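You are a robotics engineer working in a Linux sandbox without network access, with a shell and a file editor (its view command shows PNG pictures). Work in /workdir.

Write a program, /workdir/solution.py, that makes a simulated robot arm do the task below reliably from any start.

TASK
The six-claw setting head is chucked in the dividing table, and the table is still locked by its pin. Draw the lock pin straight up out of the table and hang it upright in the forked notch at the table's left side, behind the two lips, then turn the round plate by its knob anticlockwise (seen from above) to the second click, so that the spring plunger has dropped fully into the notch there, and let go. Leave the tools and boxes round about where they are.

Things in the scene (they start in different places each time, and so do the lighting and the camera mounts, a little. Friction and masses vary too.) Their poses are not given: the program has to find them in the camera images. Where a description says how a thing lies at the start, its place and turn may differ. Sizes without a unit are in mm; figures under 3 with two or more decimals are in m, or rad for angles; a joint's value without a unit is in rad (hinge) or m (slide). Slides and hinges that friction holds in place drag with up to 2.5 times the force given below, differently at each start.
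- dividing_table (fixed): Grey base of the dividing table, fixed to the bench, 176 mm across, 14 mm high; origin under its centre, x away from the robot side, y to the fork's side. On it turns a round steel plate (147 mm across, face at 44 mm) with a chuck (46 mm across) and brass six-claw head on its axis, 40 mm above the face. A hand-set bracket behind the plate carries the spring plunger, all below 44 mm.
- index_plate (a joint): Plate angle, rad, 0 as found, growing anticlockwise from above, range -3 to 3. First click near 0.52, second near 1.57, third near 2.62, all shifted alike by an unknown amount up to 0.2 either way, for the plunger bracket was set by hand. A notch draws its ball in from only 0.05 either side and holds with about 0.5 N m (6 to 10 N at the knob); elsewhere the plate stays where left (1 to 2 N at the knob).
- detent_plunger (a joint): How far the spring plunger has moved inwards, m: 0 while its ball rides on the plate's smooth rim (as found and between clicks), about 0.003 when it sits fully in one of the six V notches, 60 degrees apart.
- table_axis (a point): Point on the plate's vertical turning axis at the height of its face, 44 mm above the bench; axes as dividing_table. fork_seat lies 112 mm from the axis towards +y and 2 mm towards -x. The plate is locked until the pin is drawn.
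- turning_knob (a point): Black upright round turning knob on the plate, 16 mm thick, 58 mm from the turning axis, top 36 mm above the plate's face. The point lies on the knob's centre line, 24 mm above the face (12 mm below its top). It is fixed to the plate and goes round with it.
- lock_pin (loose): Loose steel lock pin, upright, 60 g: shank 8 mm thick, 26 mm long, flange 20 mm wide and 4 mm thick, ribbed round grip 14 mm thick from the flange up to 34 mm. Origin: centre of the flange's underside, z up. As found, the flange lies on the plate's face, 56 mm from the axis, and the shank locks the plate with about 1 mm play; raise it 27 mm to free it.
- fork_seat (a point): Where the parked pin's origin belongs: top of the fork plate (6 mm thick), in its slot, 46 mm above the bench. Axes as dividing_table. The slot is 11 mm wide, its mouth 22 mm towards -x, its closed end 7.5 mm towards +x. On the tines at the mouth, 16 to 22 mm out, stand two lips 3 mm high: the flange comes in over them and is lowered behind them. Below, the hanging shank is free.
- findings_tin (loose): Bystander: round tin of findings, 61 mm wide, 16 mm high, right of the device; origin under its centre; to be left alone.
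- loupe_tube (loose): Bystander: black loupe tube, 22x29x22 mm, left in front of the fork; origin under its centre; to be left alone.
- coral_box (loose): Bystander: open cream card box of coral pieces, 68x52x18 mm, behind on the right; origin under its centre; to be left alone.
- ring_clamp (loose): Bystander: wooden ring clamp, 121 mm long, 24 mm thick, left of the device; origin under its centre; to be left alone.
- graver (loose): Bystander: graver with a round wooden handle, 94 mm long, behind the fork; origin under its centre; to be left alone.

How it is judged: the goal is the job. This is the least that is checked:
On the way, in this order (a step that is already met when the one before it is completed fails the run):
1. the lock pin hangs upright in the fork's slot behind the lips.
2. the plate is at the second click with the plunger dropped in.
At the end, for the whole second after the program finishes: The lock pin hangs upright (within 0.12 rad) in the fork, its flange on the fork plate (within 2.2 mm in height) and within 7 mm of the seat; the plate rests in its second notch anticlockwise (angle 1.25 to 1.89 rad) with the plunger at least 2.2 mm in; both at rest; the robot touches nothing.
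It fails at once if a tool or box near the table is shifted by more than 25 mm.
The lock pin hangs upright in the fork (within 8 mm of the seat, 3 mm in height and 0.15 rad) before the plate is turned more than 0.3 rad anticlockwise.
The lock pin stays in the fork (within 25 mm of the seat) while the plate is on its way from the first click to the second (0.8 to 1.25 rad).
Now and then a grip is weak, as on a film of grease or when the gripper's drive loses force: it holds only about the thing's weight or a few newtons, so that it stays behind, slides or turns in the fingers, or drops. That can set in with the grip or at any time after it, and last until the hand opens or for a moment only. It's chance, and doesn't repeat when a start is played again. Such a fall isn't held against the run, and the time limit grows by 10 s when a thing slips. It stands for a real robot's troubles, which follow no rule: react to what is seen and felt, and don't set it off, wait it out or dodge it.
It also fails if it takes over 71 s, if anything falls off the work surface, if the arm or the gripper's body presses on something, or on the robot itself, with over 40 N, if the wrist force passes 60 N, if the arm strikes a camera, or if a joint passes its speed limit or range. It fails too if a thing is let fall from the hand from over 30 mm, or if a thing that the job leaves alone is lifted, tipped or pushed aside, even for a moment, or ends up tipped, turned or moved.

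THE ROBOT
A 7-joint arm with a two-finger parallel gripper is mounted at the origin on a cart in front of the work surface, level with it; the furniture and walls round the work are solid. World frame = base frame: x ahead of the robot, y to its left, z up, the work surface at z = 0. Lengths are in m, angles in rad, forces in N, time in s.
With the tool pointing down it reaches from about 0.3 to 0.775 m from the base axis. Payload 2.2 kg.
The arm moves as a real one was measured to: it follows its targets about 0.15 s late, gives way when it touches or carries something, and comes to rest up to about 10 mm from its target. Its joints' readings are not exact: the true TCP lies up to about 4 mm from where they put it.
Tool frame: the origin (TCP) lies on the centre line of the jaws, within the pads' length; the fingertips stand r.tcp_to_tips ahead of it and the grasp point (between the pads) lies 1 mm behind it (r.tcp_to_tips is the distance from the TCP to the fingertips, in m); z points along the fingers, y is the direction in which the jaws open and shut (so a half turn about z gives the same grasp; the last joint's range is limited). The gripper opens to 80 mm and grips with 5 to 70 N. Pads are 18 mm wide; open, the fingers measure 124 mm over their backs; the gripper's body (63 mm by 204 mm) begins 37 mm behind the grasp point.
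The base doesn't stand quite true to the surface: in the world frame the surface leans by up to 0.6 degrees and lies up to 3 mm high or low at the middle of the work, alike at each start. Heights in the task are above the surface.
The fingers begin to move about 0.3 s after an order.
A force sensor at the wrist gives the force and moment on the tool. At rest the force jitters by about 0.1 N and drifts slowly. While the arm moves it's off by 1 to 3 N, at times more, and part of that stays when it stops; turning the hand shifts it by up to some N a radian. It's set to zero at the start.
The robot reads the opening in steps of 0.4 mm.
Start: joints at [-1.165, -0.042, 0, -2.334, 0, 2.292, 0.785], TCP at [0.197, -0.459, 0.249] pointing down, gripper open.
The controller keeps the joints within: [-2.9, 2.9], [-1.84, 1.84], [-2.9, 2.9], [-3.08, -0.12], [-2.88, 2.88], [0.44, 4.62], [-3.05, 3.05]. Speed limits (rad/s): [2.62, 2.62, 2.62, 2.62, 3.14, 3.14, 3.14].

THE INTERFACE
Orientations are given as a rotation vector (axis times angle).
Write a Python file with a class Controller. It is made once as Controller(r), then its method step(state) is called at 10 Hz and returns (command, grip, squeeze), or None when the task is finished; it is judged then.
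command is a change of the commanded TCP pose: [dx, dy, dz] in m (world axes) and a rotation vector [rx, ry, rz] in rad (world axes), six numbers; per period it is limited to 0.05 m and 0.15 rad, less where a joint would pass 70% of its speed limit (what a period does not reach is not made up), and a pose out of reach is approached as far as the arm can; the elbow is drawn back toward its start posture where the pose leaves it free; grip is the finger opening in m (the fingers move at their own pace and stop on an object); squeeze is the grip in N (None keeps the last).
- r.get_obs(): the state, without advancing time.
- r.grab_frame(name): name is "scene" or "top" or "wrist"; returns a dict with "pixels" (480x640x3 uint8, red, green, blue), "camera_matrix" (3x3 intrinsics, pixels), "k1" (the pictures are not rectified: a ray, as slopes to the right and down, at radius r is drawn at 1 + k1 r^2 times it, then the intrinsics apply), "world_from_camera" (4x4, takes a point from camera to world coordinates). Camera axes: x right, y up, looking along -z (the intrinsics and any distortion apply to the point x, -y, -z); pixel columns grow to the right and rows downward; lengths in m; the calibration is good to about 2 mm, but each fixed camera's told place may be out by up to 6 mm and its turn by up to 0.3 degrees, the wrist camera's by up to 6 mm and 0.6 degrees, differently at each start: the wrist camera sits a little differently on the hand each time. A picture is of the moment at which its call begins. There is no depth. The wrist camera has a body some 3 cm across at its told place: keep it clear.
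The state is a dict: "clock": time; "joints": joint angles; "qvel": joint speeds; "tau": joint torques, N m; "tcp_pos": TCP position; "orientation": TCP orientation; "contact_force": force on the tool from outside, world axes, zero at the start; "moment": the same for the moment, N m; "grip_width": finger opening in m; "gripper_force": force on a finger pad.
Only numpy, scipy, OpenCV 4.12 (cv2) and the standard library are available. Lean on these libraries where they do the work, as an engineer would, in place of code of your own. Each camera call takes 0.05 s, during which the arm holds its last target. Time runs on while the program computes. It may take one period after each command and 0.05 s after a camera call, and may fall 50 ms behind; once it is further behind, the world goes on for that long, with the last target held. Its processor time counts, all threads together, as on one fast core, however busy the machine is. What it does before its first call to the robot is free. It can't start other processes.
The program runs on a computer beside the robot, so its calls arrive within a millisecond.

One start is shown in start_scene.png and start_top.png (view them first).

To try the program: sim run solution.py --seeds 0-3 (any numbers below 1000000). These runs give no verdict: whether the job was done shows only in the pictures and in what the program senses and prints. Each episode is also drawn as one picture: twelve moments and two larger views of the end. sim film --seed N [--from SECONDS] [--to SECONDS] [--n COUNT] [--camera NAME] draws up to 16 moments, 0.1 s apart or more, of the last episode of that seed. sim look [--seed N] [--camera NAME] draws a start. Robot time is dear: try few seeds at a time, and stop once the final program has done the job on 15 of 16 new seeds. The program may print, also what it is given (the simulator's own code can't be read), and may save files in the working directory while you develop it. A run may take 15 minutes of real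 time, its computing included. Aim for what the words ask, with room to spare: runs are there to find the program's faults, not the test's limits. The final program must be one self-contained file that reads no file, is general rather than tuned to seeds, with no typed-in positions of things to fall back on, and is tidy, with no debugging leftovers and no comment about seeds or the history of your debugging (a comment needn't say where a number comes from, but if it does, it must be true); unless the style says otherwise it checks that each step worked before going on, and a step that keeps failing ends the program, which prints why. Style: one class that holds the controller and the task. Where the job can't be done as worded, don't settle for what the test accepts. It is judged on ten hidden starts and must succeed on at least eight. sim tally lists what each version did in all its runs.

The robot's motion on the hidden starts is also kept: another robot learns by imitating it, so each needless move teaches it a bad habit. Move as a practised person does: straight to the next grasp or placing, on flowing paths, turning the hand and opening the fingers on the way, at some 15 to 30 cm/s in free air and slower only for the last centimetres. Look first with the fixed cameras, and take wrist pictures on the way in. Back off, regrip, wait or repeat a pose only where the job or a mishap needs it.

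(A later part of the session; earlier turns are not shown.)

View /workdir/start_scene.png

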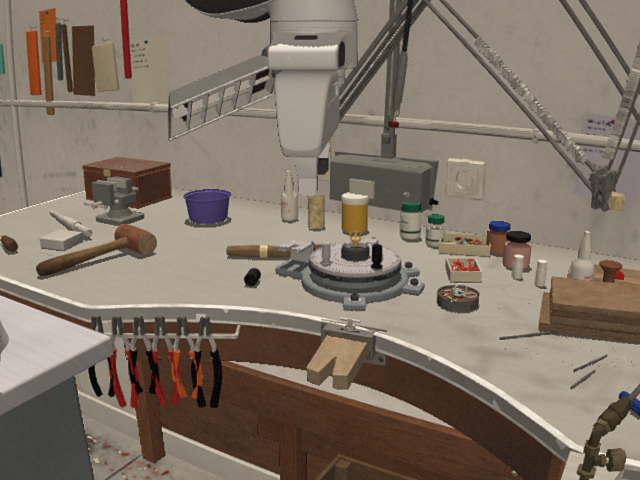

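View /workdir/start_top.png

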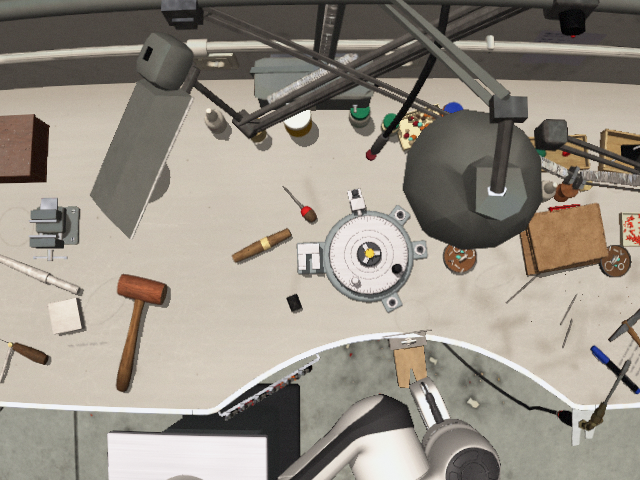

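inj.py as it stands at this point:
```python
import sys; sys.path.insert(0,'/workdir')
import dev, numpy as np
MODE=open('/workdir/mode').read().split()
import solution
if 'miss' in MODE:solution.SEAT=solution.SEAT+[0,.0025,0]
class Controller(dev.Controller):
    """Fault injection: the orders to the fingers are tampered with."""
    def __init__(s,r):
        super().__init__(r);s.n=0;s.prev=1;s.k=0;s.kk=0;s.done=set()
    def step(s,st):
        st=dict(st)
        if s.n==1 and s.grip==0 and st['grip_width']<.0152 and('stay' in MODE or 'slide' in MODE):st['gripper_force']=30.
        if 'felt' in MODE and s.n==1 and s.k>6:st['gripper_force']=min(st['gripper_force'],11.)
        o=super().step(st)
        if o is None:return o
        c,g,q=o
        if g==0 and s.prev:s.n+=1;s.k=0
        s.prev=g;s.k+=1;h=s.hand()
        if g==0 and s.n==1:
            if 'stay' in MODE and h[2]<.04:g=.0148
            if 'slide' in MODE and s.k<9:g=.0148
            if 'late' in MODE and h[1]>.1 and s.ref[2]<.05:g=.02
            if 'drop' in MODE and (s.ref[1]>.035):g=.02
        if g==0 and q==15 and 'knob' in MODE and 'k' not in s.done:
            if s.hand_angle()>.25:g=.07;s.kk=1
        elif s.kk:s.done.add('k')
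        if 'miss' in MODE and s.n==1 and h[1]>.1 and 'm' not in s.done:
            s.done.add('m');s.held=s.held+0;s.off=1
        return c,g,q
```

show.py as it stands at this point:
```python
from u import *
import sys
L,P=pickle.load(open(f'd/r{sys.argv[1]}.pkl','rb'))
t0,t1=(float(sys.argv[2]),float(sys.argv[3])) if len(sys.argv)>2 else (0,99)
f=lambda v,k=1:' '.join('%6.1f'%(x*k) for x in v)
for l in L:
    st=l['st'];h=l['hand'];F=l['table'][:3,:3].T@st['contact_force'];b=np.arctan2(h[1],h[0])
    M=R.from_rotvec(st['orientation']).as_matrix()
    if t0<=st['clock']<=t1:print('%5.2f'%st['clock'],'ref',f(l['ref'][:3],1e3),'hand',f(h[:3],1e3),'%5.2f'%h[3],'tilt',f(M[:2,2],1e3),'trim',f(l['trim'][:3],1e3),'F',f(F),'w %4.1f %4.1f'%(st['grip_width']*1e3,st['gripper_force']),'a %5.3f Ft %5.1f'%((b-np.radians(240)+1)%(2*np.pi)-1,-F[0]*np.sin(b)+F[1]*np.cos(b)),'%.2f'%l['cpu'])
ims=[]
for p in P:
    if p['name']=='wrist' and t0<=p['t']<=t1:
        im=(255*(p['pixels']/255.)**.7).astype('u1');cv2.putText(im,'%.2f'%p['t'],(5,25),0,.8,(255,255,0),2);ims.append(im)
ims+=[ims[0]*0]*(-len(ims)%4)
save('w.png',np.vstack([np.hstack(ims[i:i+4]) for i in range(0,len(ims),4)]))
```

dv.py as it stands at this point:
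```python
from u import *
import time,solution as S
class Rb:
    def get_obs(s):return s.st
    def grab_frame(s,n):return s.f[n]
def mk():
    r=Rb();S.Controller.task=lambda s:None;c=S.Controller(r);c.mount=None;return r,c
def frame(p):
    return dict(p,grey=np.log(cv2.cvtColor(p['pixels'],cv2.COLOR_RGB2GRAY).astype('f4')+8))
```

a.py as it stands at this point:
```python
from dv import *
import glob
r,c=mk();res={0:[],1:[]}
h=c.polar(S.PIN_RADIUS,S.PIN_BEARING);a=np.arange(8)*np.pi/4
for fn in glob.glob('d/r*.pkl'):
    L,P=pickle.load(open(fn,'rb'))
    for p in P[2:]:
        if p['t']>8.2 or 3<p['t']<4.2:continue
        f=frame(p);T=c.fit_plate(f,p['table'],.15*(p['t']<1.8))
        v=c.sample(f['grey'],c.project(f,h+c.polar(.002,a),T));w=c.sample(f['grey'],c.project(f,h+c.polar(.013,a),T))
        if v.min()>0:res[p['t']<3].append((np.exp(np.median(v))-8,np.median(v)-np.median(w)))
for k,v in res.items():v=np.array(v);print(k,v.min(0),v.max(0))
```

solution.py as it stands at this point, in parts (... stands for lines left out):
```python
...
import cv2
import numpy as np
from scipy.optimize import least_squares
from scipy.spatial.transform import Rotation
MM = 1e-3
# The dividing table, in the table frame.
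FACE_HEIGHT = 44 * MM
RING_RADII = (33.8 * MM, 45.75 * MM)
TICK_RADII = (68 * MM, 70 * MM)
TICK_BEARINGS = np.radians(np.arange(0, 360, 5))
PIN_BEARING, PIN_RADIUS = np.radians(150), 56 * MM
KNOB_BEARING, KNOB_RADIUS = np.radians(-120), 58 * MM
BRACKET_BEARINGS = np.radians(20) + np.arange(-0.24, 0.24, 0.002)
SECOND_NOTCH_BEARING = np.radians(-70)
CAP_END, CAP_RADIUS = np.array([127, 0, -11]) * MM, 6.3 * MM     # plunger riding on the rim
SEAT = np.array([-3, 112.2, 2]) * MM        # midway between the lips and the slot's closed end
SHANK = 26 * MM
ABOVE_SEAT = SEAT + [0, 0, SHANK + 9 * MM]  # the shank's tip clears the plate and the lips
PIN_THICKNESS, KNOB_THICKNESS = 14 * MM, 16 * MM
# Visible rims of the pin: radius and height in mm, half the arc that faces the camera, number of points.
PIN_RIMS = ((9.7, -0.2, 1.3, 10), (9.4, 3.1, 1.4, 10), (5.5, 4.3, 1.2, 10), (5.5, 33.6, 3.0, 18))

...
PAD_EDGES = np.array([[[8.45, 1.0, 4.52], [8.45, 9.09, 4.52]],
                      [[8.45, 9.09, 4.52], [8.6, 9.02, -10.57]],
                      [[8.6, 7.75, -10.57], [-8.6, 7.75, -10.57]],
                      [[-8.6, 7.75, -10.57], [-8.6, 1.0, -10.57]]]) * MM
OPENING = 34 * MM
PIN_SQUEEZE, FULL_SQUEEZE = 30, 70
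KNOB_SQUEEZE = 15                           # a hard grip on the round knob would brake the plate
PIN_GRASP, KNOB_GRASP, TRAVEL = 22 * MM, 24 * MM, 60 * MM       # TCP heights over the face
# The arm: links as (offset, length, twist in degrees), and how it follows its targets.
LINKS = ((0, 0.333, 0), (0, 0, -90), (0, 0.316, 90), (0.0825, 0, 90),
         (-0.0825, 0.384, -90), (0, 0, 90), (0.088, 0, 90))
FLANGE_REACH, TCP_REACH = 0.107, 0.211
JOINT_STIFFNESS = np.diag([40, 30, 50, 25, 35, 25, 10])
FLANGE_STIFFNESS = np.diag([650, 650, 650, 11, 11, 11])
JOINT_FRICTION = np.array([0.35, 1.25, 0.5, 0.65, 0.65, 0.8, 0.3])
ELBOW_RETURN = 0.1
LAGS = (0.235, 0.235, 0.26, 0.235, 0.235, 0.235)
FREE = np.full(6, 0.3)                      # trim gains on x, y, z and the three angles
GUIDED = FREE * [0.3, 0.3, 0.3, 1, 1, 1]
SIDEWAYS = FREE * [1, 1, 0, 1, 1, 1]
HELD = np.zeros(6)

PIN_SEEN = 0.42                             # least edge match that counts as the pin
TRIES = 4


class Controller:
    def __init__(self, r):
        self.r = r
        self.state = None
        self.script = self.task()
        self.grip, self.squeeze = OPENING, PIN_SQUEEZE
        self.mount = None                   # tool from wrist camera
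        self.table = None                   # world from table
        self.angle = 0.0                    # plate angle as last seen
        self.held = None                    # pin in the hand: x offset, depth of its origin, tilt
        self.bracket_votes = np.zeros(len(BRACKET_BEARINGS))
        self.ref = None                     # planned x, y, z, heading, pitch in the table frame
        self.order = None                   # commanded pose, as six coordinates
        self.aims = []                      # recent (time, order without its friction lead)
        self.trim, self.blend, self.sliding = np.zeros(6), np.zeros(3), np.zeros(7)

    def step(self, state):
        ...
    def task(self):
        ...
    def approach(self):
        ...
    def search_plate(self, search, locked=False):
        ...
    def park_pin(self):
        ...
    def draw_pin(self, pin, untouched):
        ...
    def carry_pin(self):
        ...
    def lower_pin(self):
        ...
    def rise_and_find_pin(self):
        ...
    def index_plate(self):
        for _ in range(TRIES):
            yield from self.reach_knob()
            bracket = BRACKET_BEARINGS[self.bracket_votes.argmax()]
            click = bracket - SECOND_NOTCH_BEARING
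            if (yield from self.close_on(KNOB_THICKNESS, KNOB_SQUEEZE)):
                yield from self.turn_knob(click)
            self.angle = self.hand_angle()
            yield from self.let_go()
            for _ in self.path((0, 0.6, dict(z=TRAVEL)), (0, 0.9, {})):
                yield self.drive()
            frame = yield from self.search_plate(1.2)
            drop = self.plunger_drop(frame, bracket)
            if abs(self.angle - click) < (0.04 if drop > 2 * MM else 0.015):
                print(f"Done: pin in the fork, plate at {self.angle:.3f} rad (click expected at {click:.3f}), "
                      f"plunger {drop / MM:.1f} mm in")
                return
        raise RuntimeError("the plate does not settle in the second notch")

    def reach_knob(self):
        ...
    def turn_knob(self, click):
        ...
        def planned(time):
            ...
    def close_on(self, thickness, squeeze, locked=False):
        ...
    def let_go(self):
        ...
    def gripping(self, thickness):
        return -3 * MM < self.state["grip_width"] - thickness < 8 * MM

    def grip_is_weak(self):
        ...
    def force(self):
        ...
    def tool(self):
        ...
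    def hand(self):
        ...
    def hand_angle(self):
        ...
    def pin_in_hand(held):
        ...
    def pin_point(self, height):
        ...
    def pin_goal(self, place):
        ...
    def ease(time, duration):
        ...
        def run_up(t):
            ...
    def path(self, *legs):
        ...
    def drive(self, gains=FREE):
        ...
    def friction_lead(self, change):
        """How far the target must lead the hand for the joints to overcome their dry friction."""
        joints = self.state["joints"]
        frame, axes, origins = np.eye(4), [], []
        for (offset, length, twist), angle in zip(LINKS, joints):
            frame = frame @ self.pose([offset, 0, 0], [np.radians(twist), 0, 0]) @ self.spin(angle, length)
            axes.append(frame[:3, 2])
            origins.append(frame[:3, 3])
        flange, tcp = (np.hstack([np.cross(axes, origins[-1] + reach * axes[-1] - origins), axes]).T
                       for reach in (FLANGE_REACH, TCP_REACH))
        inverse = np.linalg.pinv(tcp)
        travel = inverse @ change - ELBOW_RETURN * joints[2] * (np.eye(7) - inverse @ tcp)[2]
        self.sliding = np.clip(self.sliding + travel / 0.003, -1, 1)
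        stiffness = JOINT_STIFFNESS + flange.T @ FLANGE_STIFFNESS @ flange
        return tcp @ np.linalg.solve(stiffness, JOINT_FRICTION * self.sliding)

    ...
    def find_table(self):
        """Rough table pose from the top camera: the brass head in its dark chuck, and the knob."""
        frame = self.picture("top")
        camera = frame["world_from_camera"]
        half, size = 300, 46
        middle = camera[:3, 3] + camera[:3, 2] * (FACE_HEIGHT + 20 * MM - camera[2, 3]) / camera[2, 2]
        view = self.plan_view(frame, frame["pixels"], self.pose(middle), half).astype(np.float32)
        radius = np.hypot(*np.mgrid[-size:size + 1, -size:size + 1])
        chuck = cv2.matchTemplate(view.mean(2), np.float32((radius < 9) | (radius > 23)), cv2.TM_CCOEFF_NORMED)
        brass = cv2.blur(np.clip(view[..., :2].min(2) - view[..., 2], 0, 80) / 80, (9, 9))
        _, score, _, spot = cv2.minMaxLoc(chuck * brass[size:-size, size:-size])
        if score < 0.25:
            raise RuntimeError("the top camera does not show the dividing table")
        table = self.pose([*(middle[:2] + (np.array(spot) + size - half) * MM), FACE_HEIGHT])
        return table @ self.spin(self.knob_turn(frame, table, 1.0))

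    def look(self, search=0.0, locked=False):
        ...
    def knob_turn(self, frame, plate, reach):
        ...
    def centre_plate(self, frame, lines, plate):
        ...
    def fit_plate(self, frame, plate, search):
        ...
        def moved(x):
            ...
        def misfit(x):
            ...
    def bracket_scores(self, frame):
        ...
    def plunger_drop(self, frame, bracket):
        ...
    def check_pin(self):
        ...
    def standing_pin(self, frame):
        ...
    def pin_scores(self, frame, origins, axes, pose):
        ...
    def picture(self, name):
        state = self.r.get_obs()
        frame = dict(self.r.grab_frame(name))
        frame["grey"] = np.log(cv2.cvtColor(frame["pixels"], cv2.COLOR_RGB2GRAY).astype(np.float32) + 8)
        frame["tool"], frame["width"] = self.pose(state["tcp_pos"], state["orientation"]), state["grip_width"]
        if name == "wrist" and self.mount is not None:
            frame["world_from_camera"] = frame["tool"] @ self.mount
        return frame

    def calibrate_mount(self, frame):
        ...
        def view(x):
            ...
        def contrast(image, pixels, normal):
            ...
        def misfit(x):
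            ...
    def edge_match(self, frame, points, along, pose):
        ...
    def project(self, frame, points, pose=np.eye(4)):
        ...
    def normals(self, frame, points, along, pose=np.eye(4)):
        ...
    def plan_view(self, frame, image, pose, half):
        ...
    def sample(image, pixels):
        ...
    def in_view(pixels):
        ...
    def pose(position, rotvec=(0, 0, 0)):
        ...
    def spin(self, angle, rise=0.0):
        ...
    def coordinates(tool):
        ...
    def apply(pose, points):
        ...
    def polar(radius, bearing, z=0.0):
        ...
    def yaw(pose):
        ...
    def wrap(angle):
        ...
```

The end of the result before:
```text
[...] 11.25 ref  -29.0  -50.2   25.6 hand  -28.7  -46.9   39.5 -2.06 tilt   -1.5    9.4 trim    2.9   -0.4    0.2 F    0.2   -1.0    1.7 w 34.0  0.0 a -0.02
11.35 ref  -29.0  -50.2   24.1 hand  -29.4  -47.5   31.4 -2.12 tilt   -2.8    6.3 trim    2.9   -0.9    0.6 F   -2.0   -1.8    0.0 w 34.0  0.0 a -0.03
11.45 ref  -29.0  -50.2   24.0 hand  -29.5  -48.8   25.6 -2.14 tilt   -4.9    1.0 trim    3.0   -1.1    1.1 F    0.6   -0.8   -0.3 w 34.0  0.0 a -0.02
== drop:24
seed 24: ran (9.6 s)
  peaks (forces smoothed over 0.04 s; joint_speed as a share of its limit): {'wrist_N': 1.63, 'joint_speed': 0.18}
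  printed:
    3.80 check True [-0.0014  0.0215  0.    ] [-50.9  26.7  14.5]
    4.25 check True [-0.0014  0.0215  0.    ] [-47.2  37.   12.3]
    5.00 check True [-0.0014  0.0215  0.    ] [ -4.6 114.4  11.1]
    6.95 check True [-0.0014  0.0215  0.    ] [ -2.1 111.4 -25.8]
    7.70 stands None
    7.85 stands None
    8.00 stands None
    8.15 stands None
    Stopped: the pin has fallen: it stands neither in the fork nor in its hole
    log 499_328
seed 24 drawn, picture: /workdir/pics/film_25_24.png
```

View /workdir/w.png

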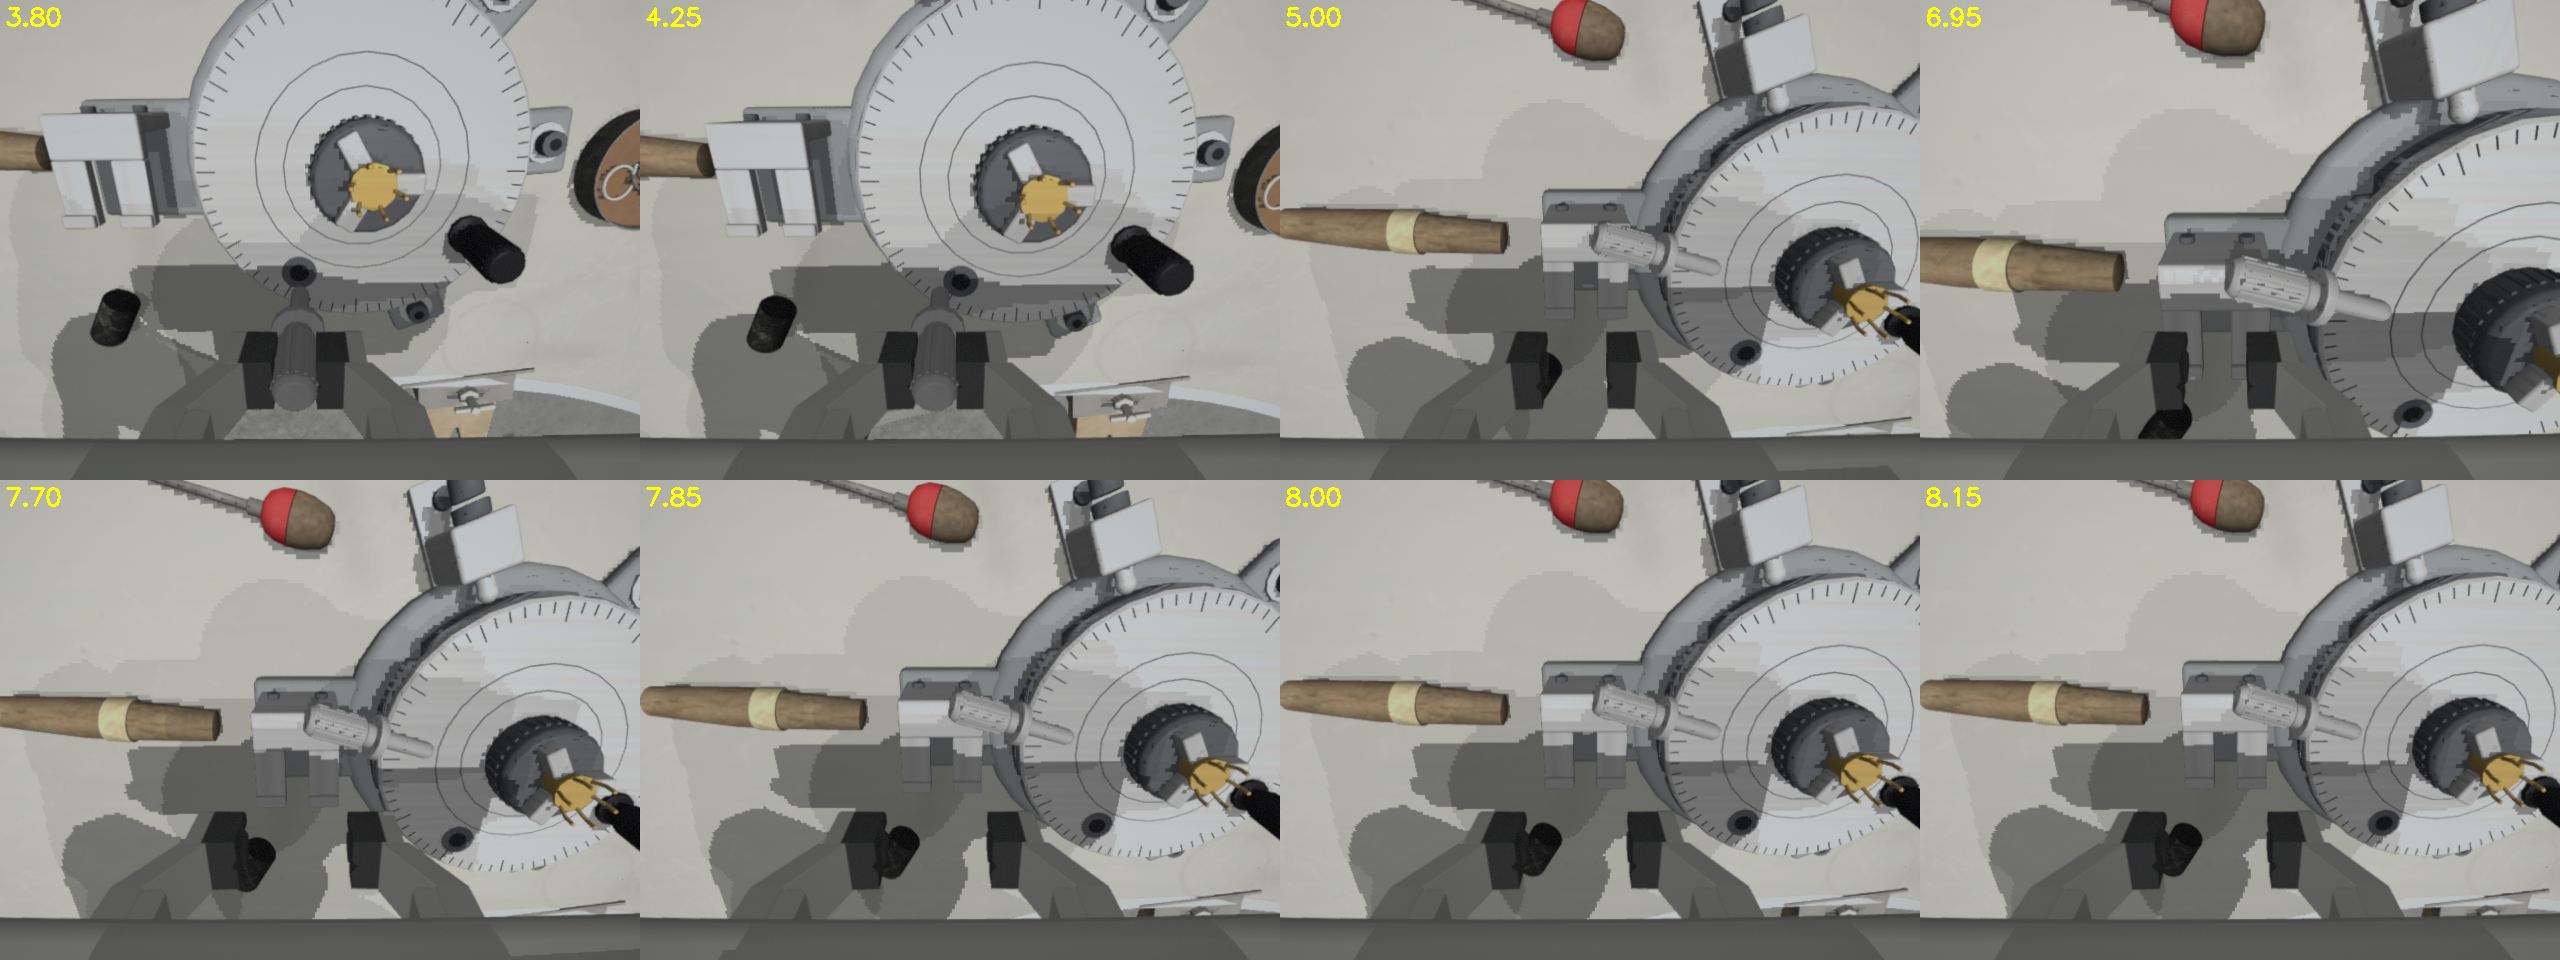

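```bash
cd /workdir; python3 - <<'E'
s=open('solution.py').read()
def rep(a,b):
    global s
    assert s.count(a)==1,a
    s=s.replace(a,b)
rep('return -3 * MM < self.state["grip_width"] - thickness < 8 * MM','return abs(self.state["grip_width"] - thickness) < 3.5 * MM')
rep("if abs(self.angle - click) < (0.04 if drop > 2 * MM else 0.015):","if abs(self.angle - click) < 0.04 and drop > 2.2 * MM:")
rep('f"plunger {drop / MM:.1f} mm in")','f"plunger seen about {drop / MM:.0f} mm in")')
rep("[-3, 112.2, 2]) * MM        #","[-3, 112, 2]) * MM          #")
rep('''        frame["tool"], frame["width"] = self.pose''','''        frame["tool"], frame["width"] = self.pose''')
rep("HELD = np.zeros(6)","HELD = np.zeros(6)")
rep("GUIDED = FREE * [0.3, 0.3, 0.3, 1, 1, 1]\n","GUIDED = FREE * [0.3, 0.3, 0.3, 1, 1, 1]    # the hole guides the pin\n")
rep("SIDEWAYS = FREE * [1, 1, 0, 1, 1, 1]\n","SIDEWAYS = FREE * [1, 1, 0, 1, 1, 1]        # about to touch down\n")
rep("HELD = np.zeros(6)\n","HELD = np.zeros(6)                          # in contact\n")
rep("ELBOW_RETURN = 0.1\n","ELBOW_RETURN = 0.1                          # pull of the elbow towards its start posture, per period\n")
rep("BRACKET_BEARINGS = np.radians(20) + np.arange(-0.24, 0.24, 0.002)\n","BRACKET_BEARINGS = np.radians(20) + np.arange(-0.24, 0.24, 0.002)       # where the plunger may have been set\n")
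rep("SECOND_NOTCH_BEARING = np.radians(-70)\n","SECOND_NOTCH_BEARING = np.radians(-70)      # with the plate as found\n")
rep("        self.trim, self.blend, self.sliding = np.zeros(6), np.zeros(3), np.zeros(7)\n","""        self.trim = np.zeros(6)             # how far the arm rests from its target
        self.blend = np.zeros(3)            # eases in corrections of the table's pose
        self.sliding = np.zeros(7)          # which way each joint last moved
""")
rep("        inverse = np.linalg.pinv(tcp)\n","        inverse = np.linalg.pinv(tcp)\n")
open('solution.py','w').write(s)
E
sed -i 's/\[0,.0025,0\]/[0,.0042,0]/' inj.py; echo miss > mode; sim run inj.py --seeds 25 | grep -v -e '^1 run' | tee out;  python3 show.py $(grep -o 'log .*' out | cut -c5-) 5.5 9.5 | cut -c1-150; sed -n 1,265p solution.py; awk 'length>120' solution.py
```

```text
seed 25: ran (16.22 s, 0.07 s of it while the program computed)
  peaks (forces smoothed over 0.04 s; joint_speed as a share of its limit): {'wrist_N': 20.68, 'joint_speed': 0.39}
  printed:
    3.88 check True [-0.0014  0.0212  0.    ] [-50.8  26.4  14.6]
    4.33 check True [-0.0014  0.0212  0.    ] [-47.8  37.   12.3]
    5.08 check True [-0.0014  0.0212  0.    ] [ -3.2 113.2  10.7]
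    6.12 check True [-0.0014  0.0212  0.    ] [ -3.2 115.7   1.4]
    7.78 check True [-0.0014  0.0212  0.    ] [ -1.9 113.8 -24. ]
    8.82 stands [-0.0015  0.1142  0.002 ]
    Done: pin in the fork, plate at 1.374 rad (click expected at 1.377), plunger seen about 4 mm in
    log 517_342
seed 25 drawn, picture: /workdir/pics/film_26_25.png
 5.53 ref   -1.6  116.2   54.2 hand   -1.5  113.9   54.6 -0.00 tilt   -2.3   -0.5 trim    1.4    0.4    0.7 F    0.4   -0.1   -0.4 w 13.2 30.0 a 3.679
 5.62 ref   -1.6  116.2   53.9 hand   -1.3  115.8   53.3  0.00 tilt   -1.5    0.5 trim    1.3    0.3    0.7 F   -0.3    0.2   -0.6 w 13.2 30.0 a 3.676
 5.72 ref   -1.6  116.2   52.1 hand   -1.3  116.3   53.1  0.00 tilt   -0.6    0.6 trim    1.2    0.3    0.7 F    0.3    0.0   -0.5 w 13.2 30.0 a 3.676
 5.83 ref   -1.6  116.2   47.9 hand   -1.3  116.1   53.0  0.00 tilt    0.1    0.5 trim    1.1    0.3    0.7 F   -0.3   -0.3   -0.3 w 13.2 30.0 a 3.677
 5.92 ref   -1.6  116.2   41.7 hand   -1.7  115.9   52.6 -0.00 tilt    0.2    0.5 trim    1.2    0.4    0.7 F   -0.5    0.4   -0.4 w 13.2 30.0 a 3.680
 6.03 ref   -1.6  116.2   34.7 hand   -2.2  116.0   50.6 -0.00 tilt    0.0    0.7 trim    1.3    0.4    0.7 F   -0.4    0.2   -0.2 w 13.2 30.0 a 3.684
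 6.12 ref   -1.6  115.9   33.5 hand   -1.4  115.9   48.6 -0.00 tilt    3.5   -0.8 trim    1.3    0.4    0.1 F   -1.7    0.2    7.6 w 13.2 30.0 a 3.677
 6.28 ref   -1.6  115.0   49.2 hand   -1.1  115.1   45.8 -0.00 tilt    6.1   -3.5 trim    1.3    0.7   -2.5 F    0.7   -1.9    1.3 w 13.2 30.0 a 3.675
 6.38 ref   -1.6  114.7   54.2 hand   -3.3  114.2   37.7 -0.00 tilt    0.9   -1.6 trim    1.6    1.0   -2.6 F    0.5   -1.6   -2.7 w 13.2 30.0 a 3.694
 6.47 ref   -1.6  114.7   54.2 hand   -3.7  113.8   36.4 -0.01 tilt   -1.9   -0.7 trim    1.9    1.2   -1.7 F   -0.5   -0.6   -1.5 w 13.2 30.0 a 3.698
 6.58 ref   -1.6  114.7   54.2 hand   -1.4  113.9   43.6 -0.00 tilt    0.5   -2.3 trim    1.8    1.3    0.0 F   -0.0   -0.4   -1.0 w 13.2 30.0 a 3.677
 6.67 ref   -1.6  114.7   53.9 hand   -0.3  114.6   51.0 -0.00 tilt    1.0   -2.9 trim    1.4    1.3    0.0 F    0.5   -1.0    0.4 w 13.2 30.0 a 3.668
 6.78 ref   -1.6  114.7   52.1 hand   -0.3  115.2   54.4 -0.00 tilt   -0.5   -2.1 trim    1.2    1.2    0.0 F   -0.6    0.4   -0.1 w 13.2 30.0 a 3.668
 6.88 ref   -1.6  114.7   47.9 hand   -0.8  115.3   54.4 -0.00 tilt   -1.7   -0.9 trim    1.0    1.1    0.0 F    0.0    0.3   -0.4 w 13.2 30.0 a 3.672
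 6.97 ref   -1.6  114.7   41.7 hand   -2.4  115.5   53.2 -0.00 tilt   -4.4    1.3 trim    1.3    0.9    0.0 F   -0.2    0.4   -0.0 w 13.2 30.0 a 3.686
 7.08 ref   -1.6  114.7   34.7 hand   -3.2  115.6   51.0 -0.00 tilt   -4.2    2.7 trim    1.5    0.7    0.0 F   -0.3   -0.4   -0.4 w 13.2 30.0 a 3.693
 7.17 ref   -1.6  114.7   28.5 hand   -2.2  115.3   47.9 -0.00 tilt    1.4    1.2 trim    1.6    0.7    0.0 F    0.6   -1.3    1.3 w 13.2 30.0 a 3.684
 7.28 ref   -1.6  114.7   24.3 hand   -2.9  114.1   42.0 -0.00 tilt    1.8    0.3 trim    1.8    0.8    0.0 F   -0.4   -1.2    0.4 w 13.2 30.0 a 3.691
 7.38 ref   -1.6  114.7   22.5 hand   -3.9  114.0   32.4 -0.00 tilt    0.0    1.5 trim    2.3    0.9    0.0 F   -1.1   -2.2   -1.7 w 13.2 30.0 a 3.699
 7.47 ref   -1.6  114.7   22.2 hand   -3.2  114.0   24.5 -0.00 tilt   -0.1    1.9 trim    2.5    1.0    0.0 F   -0.7   -1.0   -0.9 w 13.2 30.0 a 3.694
 7.58 ref   -1.6  114.7   22.2 hand   -0.7  114.0   23.6 -0.00 tilt    3.6    0.5 trim    2.2    1.2    0.0 F    0.3   -0.8   -0.2 w 13.2 30.0 a 3.672
 7.67 ref   -1.6  114.7   22.2 hand   -0.1  114.0   23.5  0.00 tilt    3.7   -0.5 trim    1.8    1.4    0.0 F   -0.3   -0.7    0.7 w 13.2 30.0 a 3.666
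 7.78 ref   -1.6  114.7   22.2 hand   -0.1  114.0   23.2  0.00 tilt    3.4   -1.3 trim    1.8    1.4    0.0 F   -0.2   -0.6    2.1 w 13.2 30.0 a 3.666
 7.92 ref   -1.6  114.7   22.2 hand   -0.1  114.0   23.2  0.00 tilt    3.0   -2.0 trim    1.8    1.4    0.0 F   -0.6   -0.7    3.4 w 13.2 30.0 a 3.666
 8.03 ref   -1.6  114.7   22.2 hand   -0.1  114.1   23.2  0.00 tilt    2.8   -2.2 trim    1.8    1.4    0.0 F   -0.6   -0.9    3.7 w 13.2 30.0 a 3.666
 8.12 ref   -1.6  114.7   22.2 hand   -0.1  114.1   23.1  0.00 tilt    2.8   -2.2 trim    1.8    1.4    0.0 F   -0.6   -0.5    3.7 w 13.2 30.0 a 3.666
 8.22 ref   -1.6  114.7   23.3 hand   -0.1  114.5   23.0  0.00 tilt    2.7   -1.6 trim    1.4    1.5   -0.2 F    0.1   -0.1    0.2 w 19.3  0.0 a 3.666
 8.32 ref   -1.6  114.7   29.6 hand    0.2  115.2   23.0  0.00 tilt    2.9   -1.2 trim    1.0    1.3   -0.4 F    0.5    0.3    0.4 w 29.1  0.0 a 3.664
 8.43 ref   -1.6  114.7   41.1 hand    0.2  115.3   22.9  0.00 tilt    2.7   -1.4 trim    0.7    1.2   -0.4 F    0.1   -0.0    0.2 w 33.3  0.0 a 3.664
 8.53 ref   -1.6  114.7   52.6 hand   -0.3  114.9   23.9  0.00 tilt    0.7   -1.2 trim    0.5    1.3   -0.1 F   -0.1    0.1   -1.3 w 34.0  0.0 a 3.667
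 8.62 ref   -1.6  114.7   58.9 hand   -0.1  114.2   30.3 -0.00 tilt   -1.3   -1.3 trim    0.3    1.4    0.5 F   -1.4    1.1   -0.8 w 34.0  0.0 a 3.666
 8.72 ref   -1.6  114.7   60.0 hand    1.0  113.5   42.9 -0.00 tilt   -0.8   -2.1 trim   -0.1    1.6    0.8 F    0.2    1.1    0.2 w 34.0  0.0 a 3.656
 8.82 ref   -1.7  114.2   60.0 hand    1.1  113.4   56.2 -0.00 tilt   -0.8   -2.4 trim   -0.6    1.9    0.4 F    0.1   -0.1    0.7 w 34.0  0.0 a 3.656
 8.97 ref   -2.2  111.0   60.0 hand   -1.9  114.8   64.2 -0.00 tilt   -3.3   -1.2 trim   -0.4    1.7   -0.6 F    0.2    0.1    0.7 w 34.0  0.0 a 3.681
 9.07 ref   -3.5  103.3   60.0 hand   -4.3  115.6   62.6 -0.00 tilt   -7.3    1.7 trim    0.2    1.4   -0.9 F    0.7    0.2   -0.4 w 34.0  0.0 a 3.703
 9.18 ref   -5.5   91.2   60.0 hand   -6.0  114.1   61.6 -0.02 tilt   -8.8    4.7 trim    0.8    1.0   -1.0 F    0.3    0.7    0.2 w 34.0  0.0 a 3.717
 9.28 ref   -8.0   76.3   60.0 hand   -7.3  108.5   61.0 -0.06 tilt   -8.6    5.8 trim    1.3    0.6   -1.1 F    0.0    1.2   -1.0 w 34.0  0.0 a 3.732
 9.38 ref  -10.5   61.0   60.0 hand   -8.2   97.5   60.3 -0.14 tilt   -6.8    4.9 trim    1.7    0.3   -1.1 F    1.0    0.6   -0.5 w 34.0  0.0 a 3.749
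 9.47 ref  -13.1   45.6   60.0 hand  -10.0   82.1   59.6 -0.25 tilt   -4.5    2.4 trim    2.0    0.3   -1.1 F    0.3    1.1   -0.4 w 34.0  0.0 a 3.786
"""Park the dividing table's lock pin in its fork, then index the plate to the second click.

The top camera finds the table roughly. The wrist camera, whose mount is corrected from the
outline of the finger pads, then fixes it from the rings and ticks engraved on the plate.
Motions are planned in the table frame: origin on the axis at the plate's face, y to the fork.
"""
import cv2
import numpy as np
from scipy.optimize import least_squares
from scipy.spatial.transform import Rotation

MM = 1e-3

# The dividing table, in the table frame.
FACE_HEIGHT = 44 * MM
RING_RADII = (33.8 * MM, 45.75 * MM)
TICK_RADII = (68 * MM, 70 * MM)
TICK_BEARINGS = np.radians(np.arange(0, 360, 5))
PIN_BEARING, PIN_RADIUS = np.radians(150), 56 * MM
KNOB_BEARING, KNOB_RADIUS = np.radians(-120), 58 * MM
BRACKET_BEARINGS = np.radians(20) + np.arange(-0.24, 0.24, 0.002)       # where the plunger may have been set
SECOND_NOTCH_BEARING = np.radians(-70)      # with the plate as found
CAP_END, CAP_RADIUS = np.array([127, 0, -11]) * MM, 6.3 * MM     # plunger riding on the rim
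SEAT = np.array([-3, 112, 2]) * MM          # midway between the lips and the slot's closed end
SHANK = 26 * MM
ABOVE_SEAT = SEAT + [0, 0, SHANK + 9 * MM]  # the shank's tip clears the plate and the lips
PIN_THICKNESS, KNOB_THICKNESS = 14 * MM, 16 * MM
# Visible rims of the pin: radius and height in mm, half the arc that faces the camera, number of points.
PIN_RIMS = ((9.7, -0.2, 1.3, 10), (9.4, 3.1, 1.4, 10), (5.5, 4.3, 1.2, 10), (5.5, 33.6, 3.0, 18))

# The hand: outline of one pad in the tool frame, y from the pad's face.
PAD_EDGES = np.array([[[8.45, 1.0, 4.52], [8.45, 9.09, 4.52]],
                      [[8.45, 9.09, 4.52], [8.6, 9.02, -10.57]],
                      [[8.6, 7.75, -10.57], [-8.6, 7.75, -10.57]],
                      [[-8.6, 7.75, -10.57], [-8.6, 1.0, -10.57]]]) * MM
OPENING = 34 * MM
PIN_SQUEEZE, FULL_SQUEEZE = 30, 70
KNOB_SQUEEZE = 15                           # a hard grip on the round knob would brake the plate
PIN_GRASP, KNOB_GRASP, TRAVEL = 22 * MM, 24 * MM, 60 * MM       # TCP heights over the face

# The arm: links as (offset, length, twist in degrees), and how it follows its targets.
LINKS = ((0, 0.333, 0), (0, 0, -90), (0, 0.316, 90), (0.0825, 0, 90),
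         (-0.0825, 0.384, -90), (0, 0, 90), (0.088, 0, 90))
FLANGE_REACH, TCP_REACH = 0.107, 0.211
JOINT_STIFFNESS = np.diag([40, 30, 50, 25, 35, 25, 10])
FLANGE_STIFFNESS = np.diag([650, 650, 650, 11, 11, 11])
JOINT_FRICTION = np.array([0.35, 1.25, 0.5, 0.65, 0.65, 0.8, 0.3])
ELBOW_RETURN = 0.1                          # pull of the elbow towards its start posture, per period
LAGS = (0.235, 0.235, 0.26, 0.235, 0.235, 0.235)
FREE = np.full(6, 0.3)                      # trim gains on x, y, z and the three angles
GUIDED = FREE * [0.3, 0.3, 0.3, 1, 1, 1]    # the hole guides the pin
SIDEWAYS = FREE * [1, 1, 0, 1, 1, 1]        # about to touch down
HELD = np.zeros(6)                          # in contact

PIN_SEEN = 0.42                             # least edge match that counts as the pin
TRIES = 4


class Controller:
    def __init__(self, r):
        self.r = r
        self.state = None
        self.script = self.task()
        self.grip, self.squeeze = OPENING, PIN_SQUEEZE
        self.mount = None                   # tool from wrist camera
        self.table = None                   # world from table
        self.angle = 0.0                    # plate angle as last seen
        self.held = None                    # pin in the hand: x offset, depth of its origin, tilt
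        self.bracket_votes = np.zeros(len(BRACKET_BEARINGS))
        self.ref = None                     # planned x, y, z, heading, pitch in the table frame
        self.order = None                   # commanded pose, as six coordinates
        self.aims = []                      # recent (time, order without its friction lead)
        self.trim = np.zeros(6)             # how far the arm rests from its target
        self.blend = np.zeros(3)            # eases in corrections of the table's pose
        self.sliding = np.zeros(7)          # which way each joint last moved

    def step(self, state):
        self.state = state
        try:
            return next(self.script, None)
        except RuntimeError as why:
            print("Stopped:", why)
            return None

    # ------------------------------------------------------------------ the task

    def task(self):
        self.table = self.find_table()
        self.order = self.coordinates(self.tool())
        self.aims.append((self.state["clock"], self.order))
        self.ref = np.r_[self.hand(), 0]
        yield from self.approach()
        yield from self.park_pin()
        yield from self.index_plate()

    def approach(self):
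        """From the start down around the pin, fixing the table's pose on the way."""
        frame = self.picture("wrist")
        x, y, _ = self.polar(PIN_RADIUS, PIN_BEARING)
        for tick in self.path((0, 1.6, dict(x=x, y=y, z=TRAVEL + 10 * MM, heading=0)), (1.2, 1.1, dict(z=PIN_GRASP))):
            if tick == 2:
                self.mount = self.calibrate_mount(frame)
            if tick == 16:
                yield from self.search_plate(0.15, locked=True)
            yield self.drive()

    def search_plate(self, search, locked=False):
        for _ in range(2 * TRIES):
            frame = self.look(search, locked)
            if frame:
                return frame
            yield self.drive()
        raise RuntimeError("the wrist camera cannot make out the plate")

    def park_pin(self):
        pin = self.polar(PIN_RADIUS, PIN_BEARING)
        for attempt in range(TRIES):
            if attempt:
                for _ in self.path((0, 0.6, dict(x=pin[0], y=pin[1], pitch=0)),
                                   (0.2, 0.7, dict(z=pin[2] + PIN_GRASP))):
                    yield self.drive()
            if (yield from self.draw_pin(pin, untouched=attempt == 0)) and (yield from self.carry_pin()):
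                yield from self.lower_pin()
            yield from self.let_go()
            pin = yield from self.rise_and_find_pin()
            if np.linalg.norm(pin - SEAT) < 6 * MM:
                return
        raise RuntimeError("the pin could not be hung in the fork")

    def draw_pin(self, pin, untouched):
        """Grip the pin and pull it straight up; a grip that feels weak at the outset is taken afresh."""
        for attempt in range(TRIES):
            if not (yield from self.close_on(PIN_THICKNESS, PIN_SQUEEZE, locked=untouched and attempt == 0)):
                return False
            x, _, depth = self.apply(np.linalg.solve(self.tool(), self.table), pin)
            self.held, grasp = np.array([x, depth, 0.0]), self.ref[2]
            for tick in self.path((0, 0.7, dict(z=self.pin_goal(ABOVE_SEAT)["z"])), (0, 0.8, {})):
                if 1 < tick <= 4 and self.grip_is_weak():
                    break
                yield self.drive(GUIDED)
            else:
                return self.check_pin()
            for _ in self.path((0, 0.2, dict(z=grasp))):
                yield self.drive(HELD)
            yield from self.let_go()
        raise RuntimeError("the fingers get no firm grip on the pin")

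    def carry_pin(self):
        """Over to the fork, first rising by whatever the pin has slid down; False if it is lost."""
        for _ in range(TRIES):
            goal = self.pin_goal(ABOVE_SEAT)
            if goal["z"] > self.ref[2] + 3 * MM:
                for _ in self.path((0, 0.4, dict(z=goal["z"])), (0, 0.6, {})):
                    yield self.drive(GUIDED)
                if not self.check_pin():
                    return False
                continue
            rest = self.force()
            for tick in self.path((0, 1.0, goal)):
                if self.grip_is_weak():
                    self.squeeze = FULL_SQUEEZE
                if tick == 5 or np.linalg.norm(self.force() - rest) > 8:
                    self.check_pin()
                if not self.gripping(PIN_THICKNESS):
                    return False
                if self.pin_goal(ABOVE_SEAT)["z"] > goal["z"] + 4 * MM:
                    break
                yield self.drive()
            else:
                yield self.drive()
                return self.check_pin()
        raise RuntimeError("the pin keeps sliding in the fingers")

    def lower_pin(self):
        """Line the shank up with the slot and lower the flange onto the fork, unless the pin is lost."""
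        seat = SEAT
        for aside in (0, -1.5 * MM, 1.5 * MM, 0):
            if self.pin_point(-SHANK)[2] > SEAT[2] - 4 * MM:
                seat = SEAT + [0, aside, 0]
                for _ in self.path((0, 0.3, self.pin_goal(seat + [0, 0, SHANK + 5 * MM]))):
                    yield self.drive()
                for _ in range(15):
                    if (abs(self.pin_point(-SHANK) - seat - [0, 0, 5 * MM]) < np.array([2.5, 0.7, 4]) * MM).all():
                        break
                    yield self.drive()
            rest = self.force()[2]
            for _ in self.path((0, 0.9, self.pin_goal(seat - [0, 0, MM])), (0, 1.1, {})):
                if self.force()[2] - rest > 5 or not self.gripping(PIN_THICKNESS):
                    break
                yield self.drive(SIDEWAYS)
            if not self.check_pin() or self.pin_point(0)[2] < SEAT[2] + 4 * MM:
                return
        raise RuntimeError("the pin's shank will not enter the slot")

    def rise_and_find_pin(self):
        """Lift the open hand off the pin; returns where the pin stands, in the fork or in its hole."""
        if self.ref[2] < TRAVEL - 5 * MM:
            for _ in self.path((0, 0.6, dict(z=TRAVEL))):
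                yield self.drive()
        for _ in range(TRIES):
            pin = self.standing_pin(self.look() or self.picture("wrist"))
            if pin is not None:
                return pin
            yield self.drive()
        raise RuntimeError("the pin has fallen: it stands neither in the fork nor in its hole")

    def index_plate(self):
        for _ in range(TRIES):
            yield from self.reach_knob()
            bracket = BRACKET_BEARINGS[self.bracket_votes.argmax()]
            click = bracket - SECOND_NOTCH_BEARING
            if (yield from self.close_on(KNOB_THICKNESS, KNOB_SQUEEZE)):
                yield from self.turn_knob(click)
            self.angle = self.hand_angle()
            yield from self.let_go()
            for _ in self.path((0, 0.6, dict(z=TRAVEL)), (0, 0.9, {})):
                yield self.drive()
            frame = yield from self.search_plate(1.2)
            drop = self.plunger_drop(frame, bracket)
            if abs(self.angle - click) < 0.04 and drop > 2.2 * MM:
                print(f"Done: pin in the fork, plate at {self.angle:.3f} rad (click expected at {click:.3f}), "
                      f"plunger seen about {drop / MM:.0f} mm in")
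                return
        raise RuntimeError("the plate does not settle in the second notch")

    def reach_knob(self):
        """To the knob with the jaws along its path, so that a pad's face pushes it."""
        heading = KNOB_BEARING + self.angle
        x, y, _ = self.polar(KNOB_RADIUS, heading)
        swing = 0.5 + abs(heading - self.ref[3]) / 1.42
        ticks = self.path((0, swing, dict(heading=heading, pitch=0)), (0, max(swing - 0.4, 0.4), dict(x=x, y=y)),
                          (max(swing - 0.7, 0.1), 0.9, dict(z=KNOB_GRASP)))
        for tick in ticks:
            if tick == 15:
                self.look()
            yield self.drive()

    def turn_knob(self, click):
        """Carry the knob round to the click, leaning ahead by as much as the plate's drag holds the arm back."""
        start, twist = self.hand_angle(), self.ref[3] - np.arctan2(self.ref[1], self.ref[0])
        duration = 0.5 + abs(click - start) / 1.1
        rest, angle, lean = self.force(), start, 0.0

        def planned(time):
            return start + (click - start) * self.ease(time, duration)

        for tick in range(1, round(10 * duration) + 20):
            if not self.gripping(KNOB_THICKNESS) or np.linalg.norm(self.force() - rest) > 35:
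                break
            angle, stalled = self.hand_angle(), abs(self.hand_angle() - angle) < 0.005
            if (click - angle) * np.sign(click - start) < (0.04 if stalled and tick > 8 else 0.02):
                break
            behind = planned(tick / 10 - 0.1 - LAGS[0]) - angle
            lean = np.clip(lean + 0.3 * np.clip(behind, -0.07, 0.07), -0.3, 0.3)
            self.ref[:2] = self.polar(KNOB_RADIUS, KNOB_BEARING + planned(tick / 10) + lean)[:2]
            self.ref[3] = KNOB_BEARING + planned(tick / 10) + twist
            yield self.drive(HELD)
        self.ref[:2] = self.hand()[:2]

    def close_on(self, thickness, squeeze, locked=False):
        """Close the fingers once they are around the thing; True if it is between them."""
        for _ in range(10):
            if np.linalg.norm(self.hand()[:2] - self.ref[:2]) < 3 * MM:
                break
            yield self.drive()
```

```bash
cd /workdir; python3 - <<'E'
s=open('solution.py').read()
def rep(a,b):
    global s
    assert s.count(a)==1,a
    s=s.replace(a,b)
rep("        return table @ self.spin(self.knob_turn(frame, table, 1.0))","""        # Only small dark things count as the knob: the lamp's shade may overhang the plate.
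        frame["grey"] = -cv2.morphologyEx(frame["grey"], cv2.MORPH_BLACKHAT, np.ones((17, 17), np.uint8))
        return table @ self.spin(self.knob_turn(frame, table, 1.0))""")
rep("np.linalg.norm(pin - SEAT) < 6 * MM","np.linalg.norm(pin - SEAT) < 5 * MM")
rep('''frame["tool"], frame["width"] = self.pose''','''frame["tool"], frame["width"] = self.pose''')
open('solution.py','w').write(s)
E
for i in $(seq 100 129); do sim look --seed $i --camera top; done > looks; head -3 looks
cat > a.py <<'E'
from dv import *
import glob,re
r,c=mk();d=pickle.load(open('d/p0.pkl','rb'));r.st=d['st'];ims=[]
for fn in re.findall(r'/\S+png',open('looks').read()):
    px=cv2.imread(fn)[...,::-1].copy();assert px.shape==(480,640,3),px.shape
    r.f={'top':dict(d['top'],pixels=px)};T=c.find_table();print(T[:2,3].round(3),round(c.yaw(T),2),end='; ')
    f=c.picture('top');im=c.plan_view(f,px,T,140).copy();cv2.circle(im,(140-29,140-50),11,(255,0,0),1);cv2.circle(im,(138,252),5,(255,0,0),1);ims.append(im)
save('o.png',np.vstack([np.hstack(ims[i:i+6]) for i in range(0,30,6)]))
print()
for fn in glob.glob('d/r*.pkl'):
    L,P=pickle.load(open(fn,'rb'));r.f={'top':P[0]};T=c.find_table();print(round(c.yaw(T)-c.yaw(P[3]['table']),3),end=' ')
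E
python3 a.py
```

View /workdir/o.png

```text
picture: /workdir/pics/look_1.png
picture: /workdir/pics/look_2.png
picture: /workdir/pics/look_3.png
[ 0.464 -0.342] -0.34; [ 0.489 -0.334] 0.03; [ 0.54  -0.324] -0.11; [ 0.475 -0.25 ] 0.24; [ 0.519 -0.356] -0.27; [ 0.519 -0.313] 0.02; [ 0.459 -0.31 ] -0.04; [ 0.474 -0.365] 0.18; [ 0.48  -0.309] -0.15; [ 0.453 -0.243] -0.14; [ 0.459 -0.291] -0.03; [ 0.462 -0.4  ] 0.13; [ 0.463 -0.348] -0.33; [ 0.48 -0.37] 0.05; [ 0.504 -0.343] 0.13; [ 0.492 -0.273] 0.21; [ 0.441 -0.266] 0.29; [ 0.487 -0.363] -0.13; [ 0.508 -0.218] -0.22; [ 0.448 -0.206] -0.23; [ 0.511 -0.32 ] 0.11; [ 0.45  -0.282] 0.05; [ 0.494 -0.344] -0.19; [ 0.524 -0.345] -0.25; [ 0.464 -0.361] 0.18; [ 0.505 -0.339] -0.26; [ 0.478 -0.263] 0.33; [ 0.477 -0.277] 0.28; [ 0.52  -0.242] -0.05; [ 0.463 -0.305] 0.24; 
-0.011 -0.014 -0.004 -0.001 -0.011 -0.001 -0.002 -0.015 -0.004 -0.005 -0.014 0.007 -0.004 0.009 -0.029 0.001 -0.008
```

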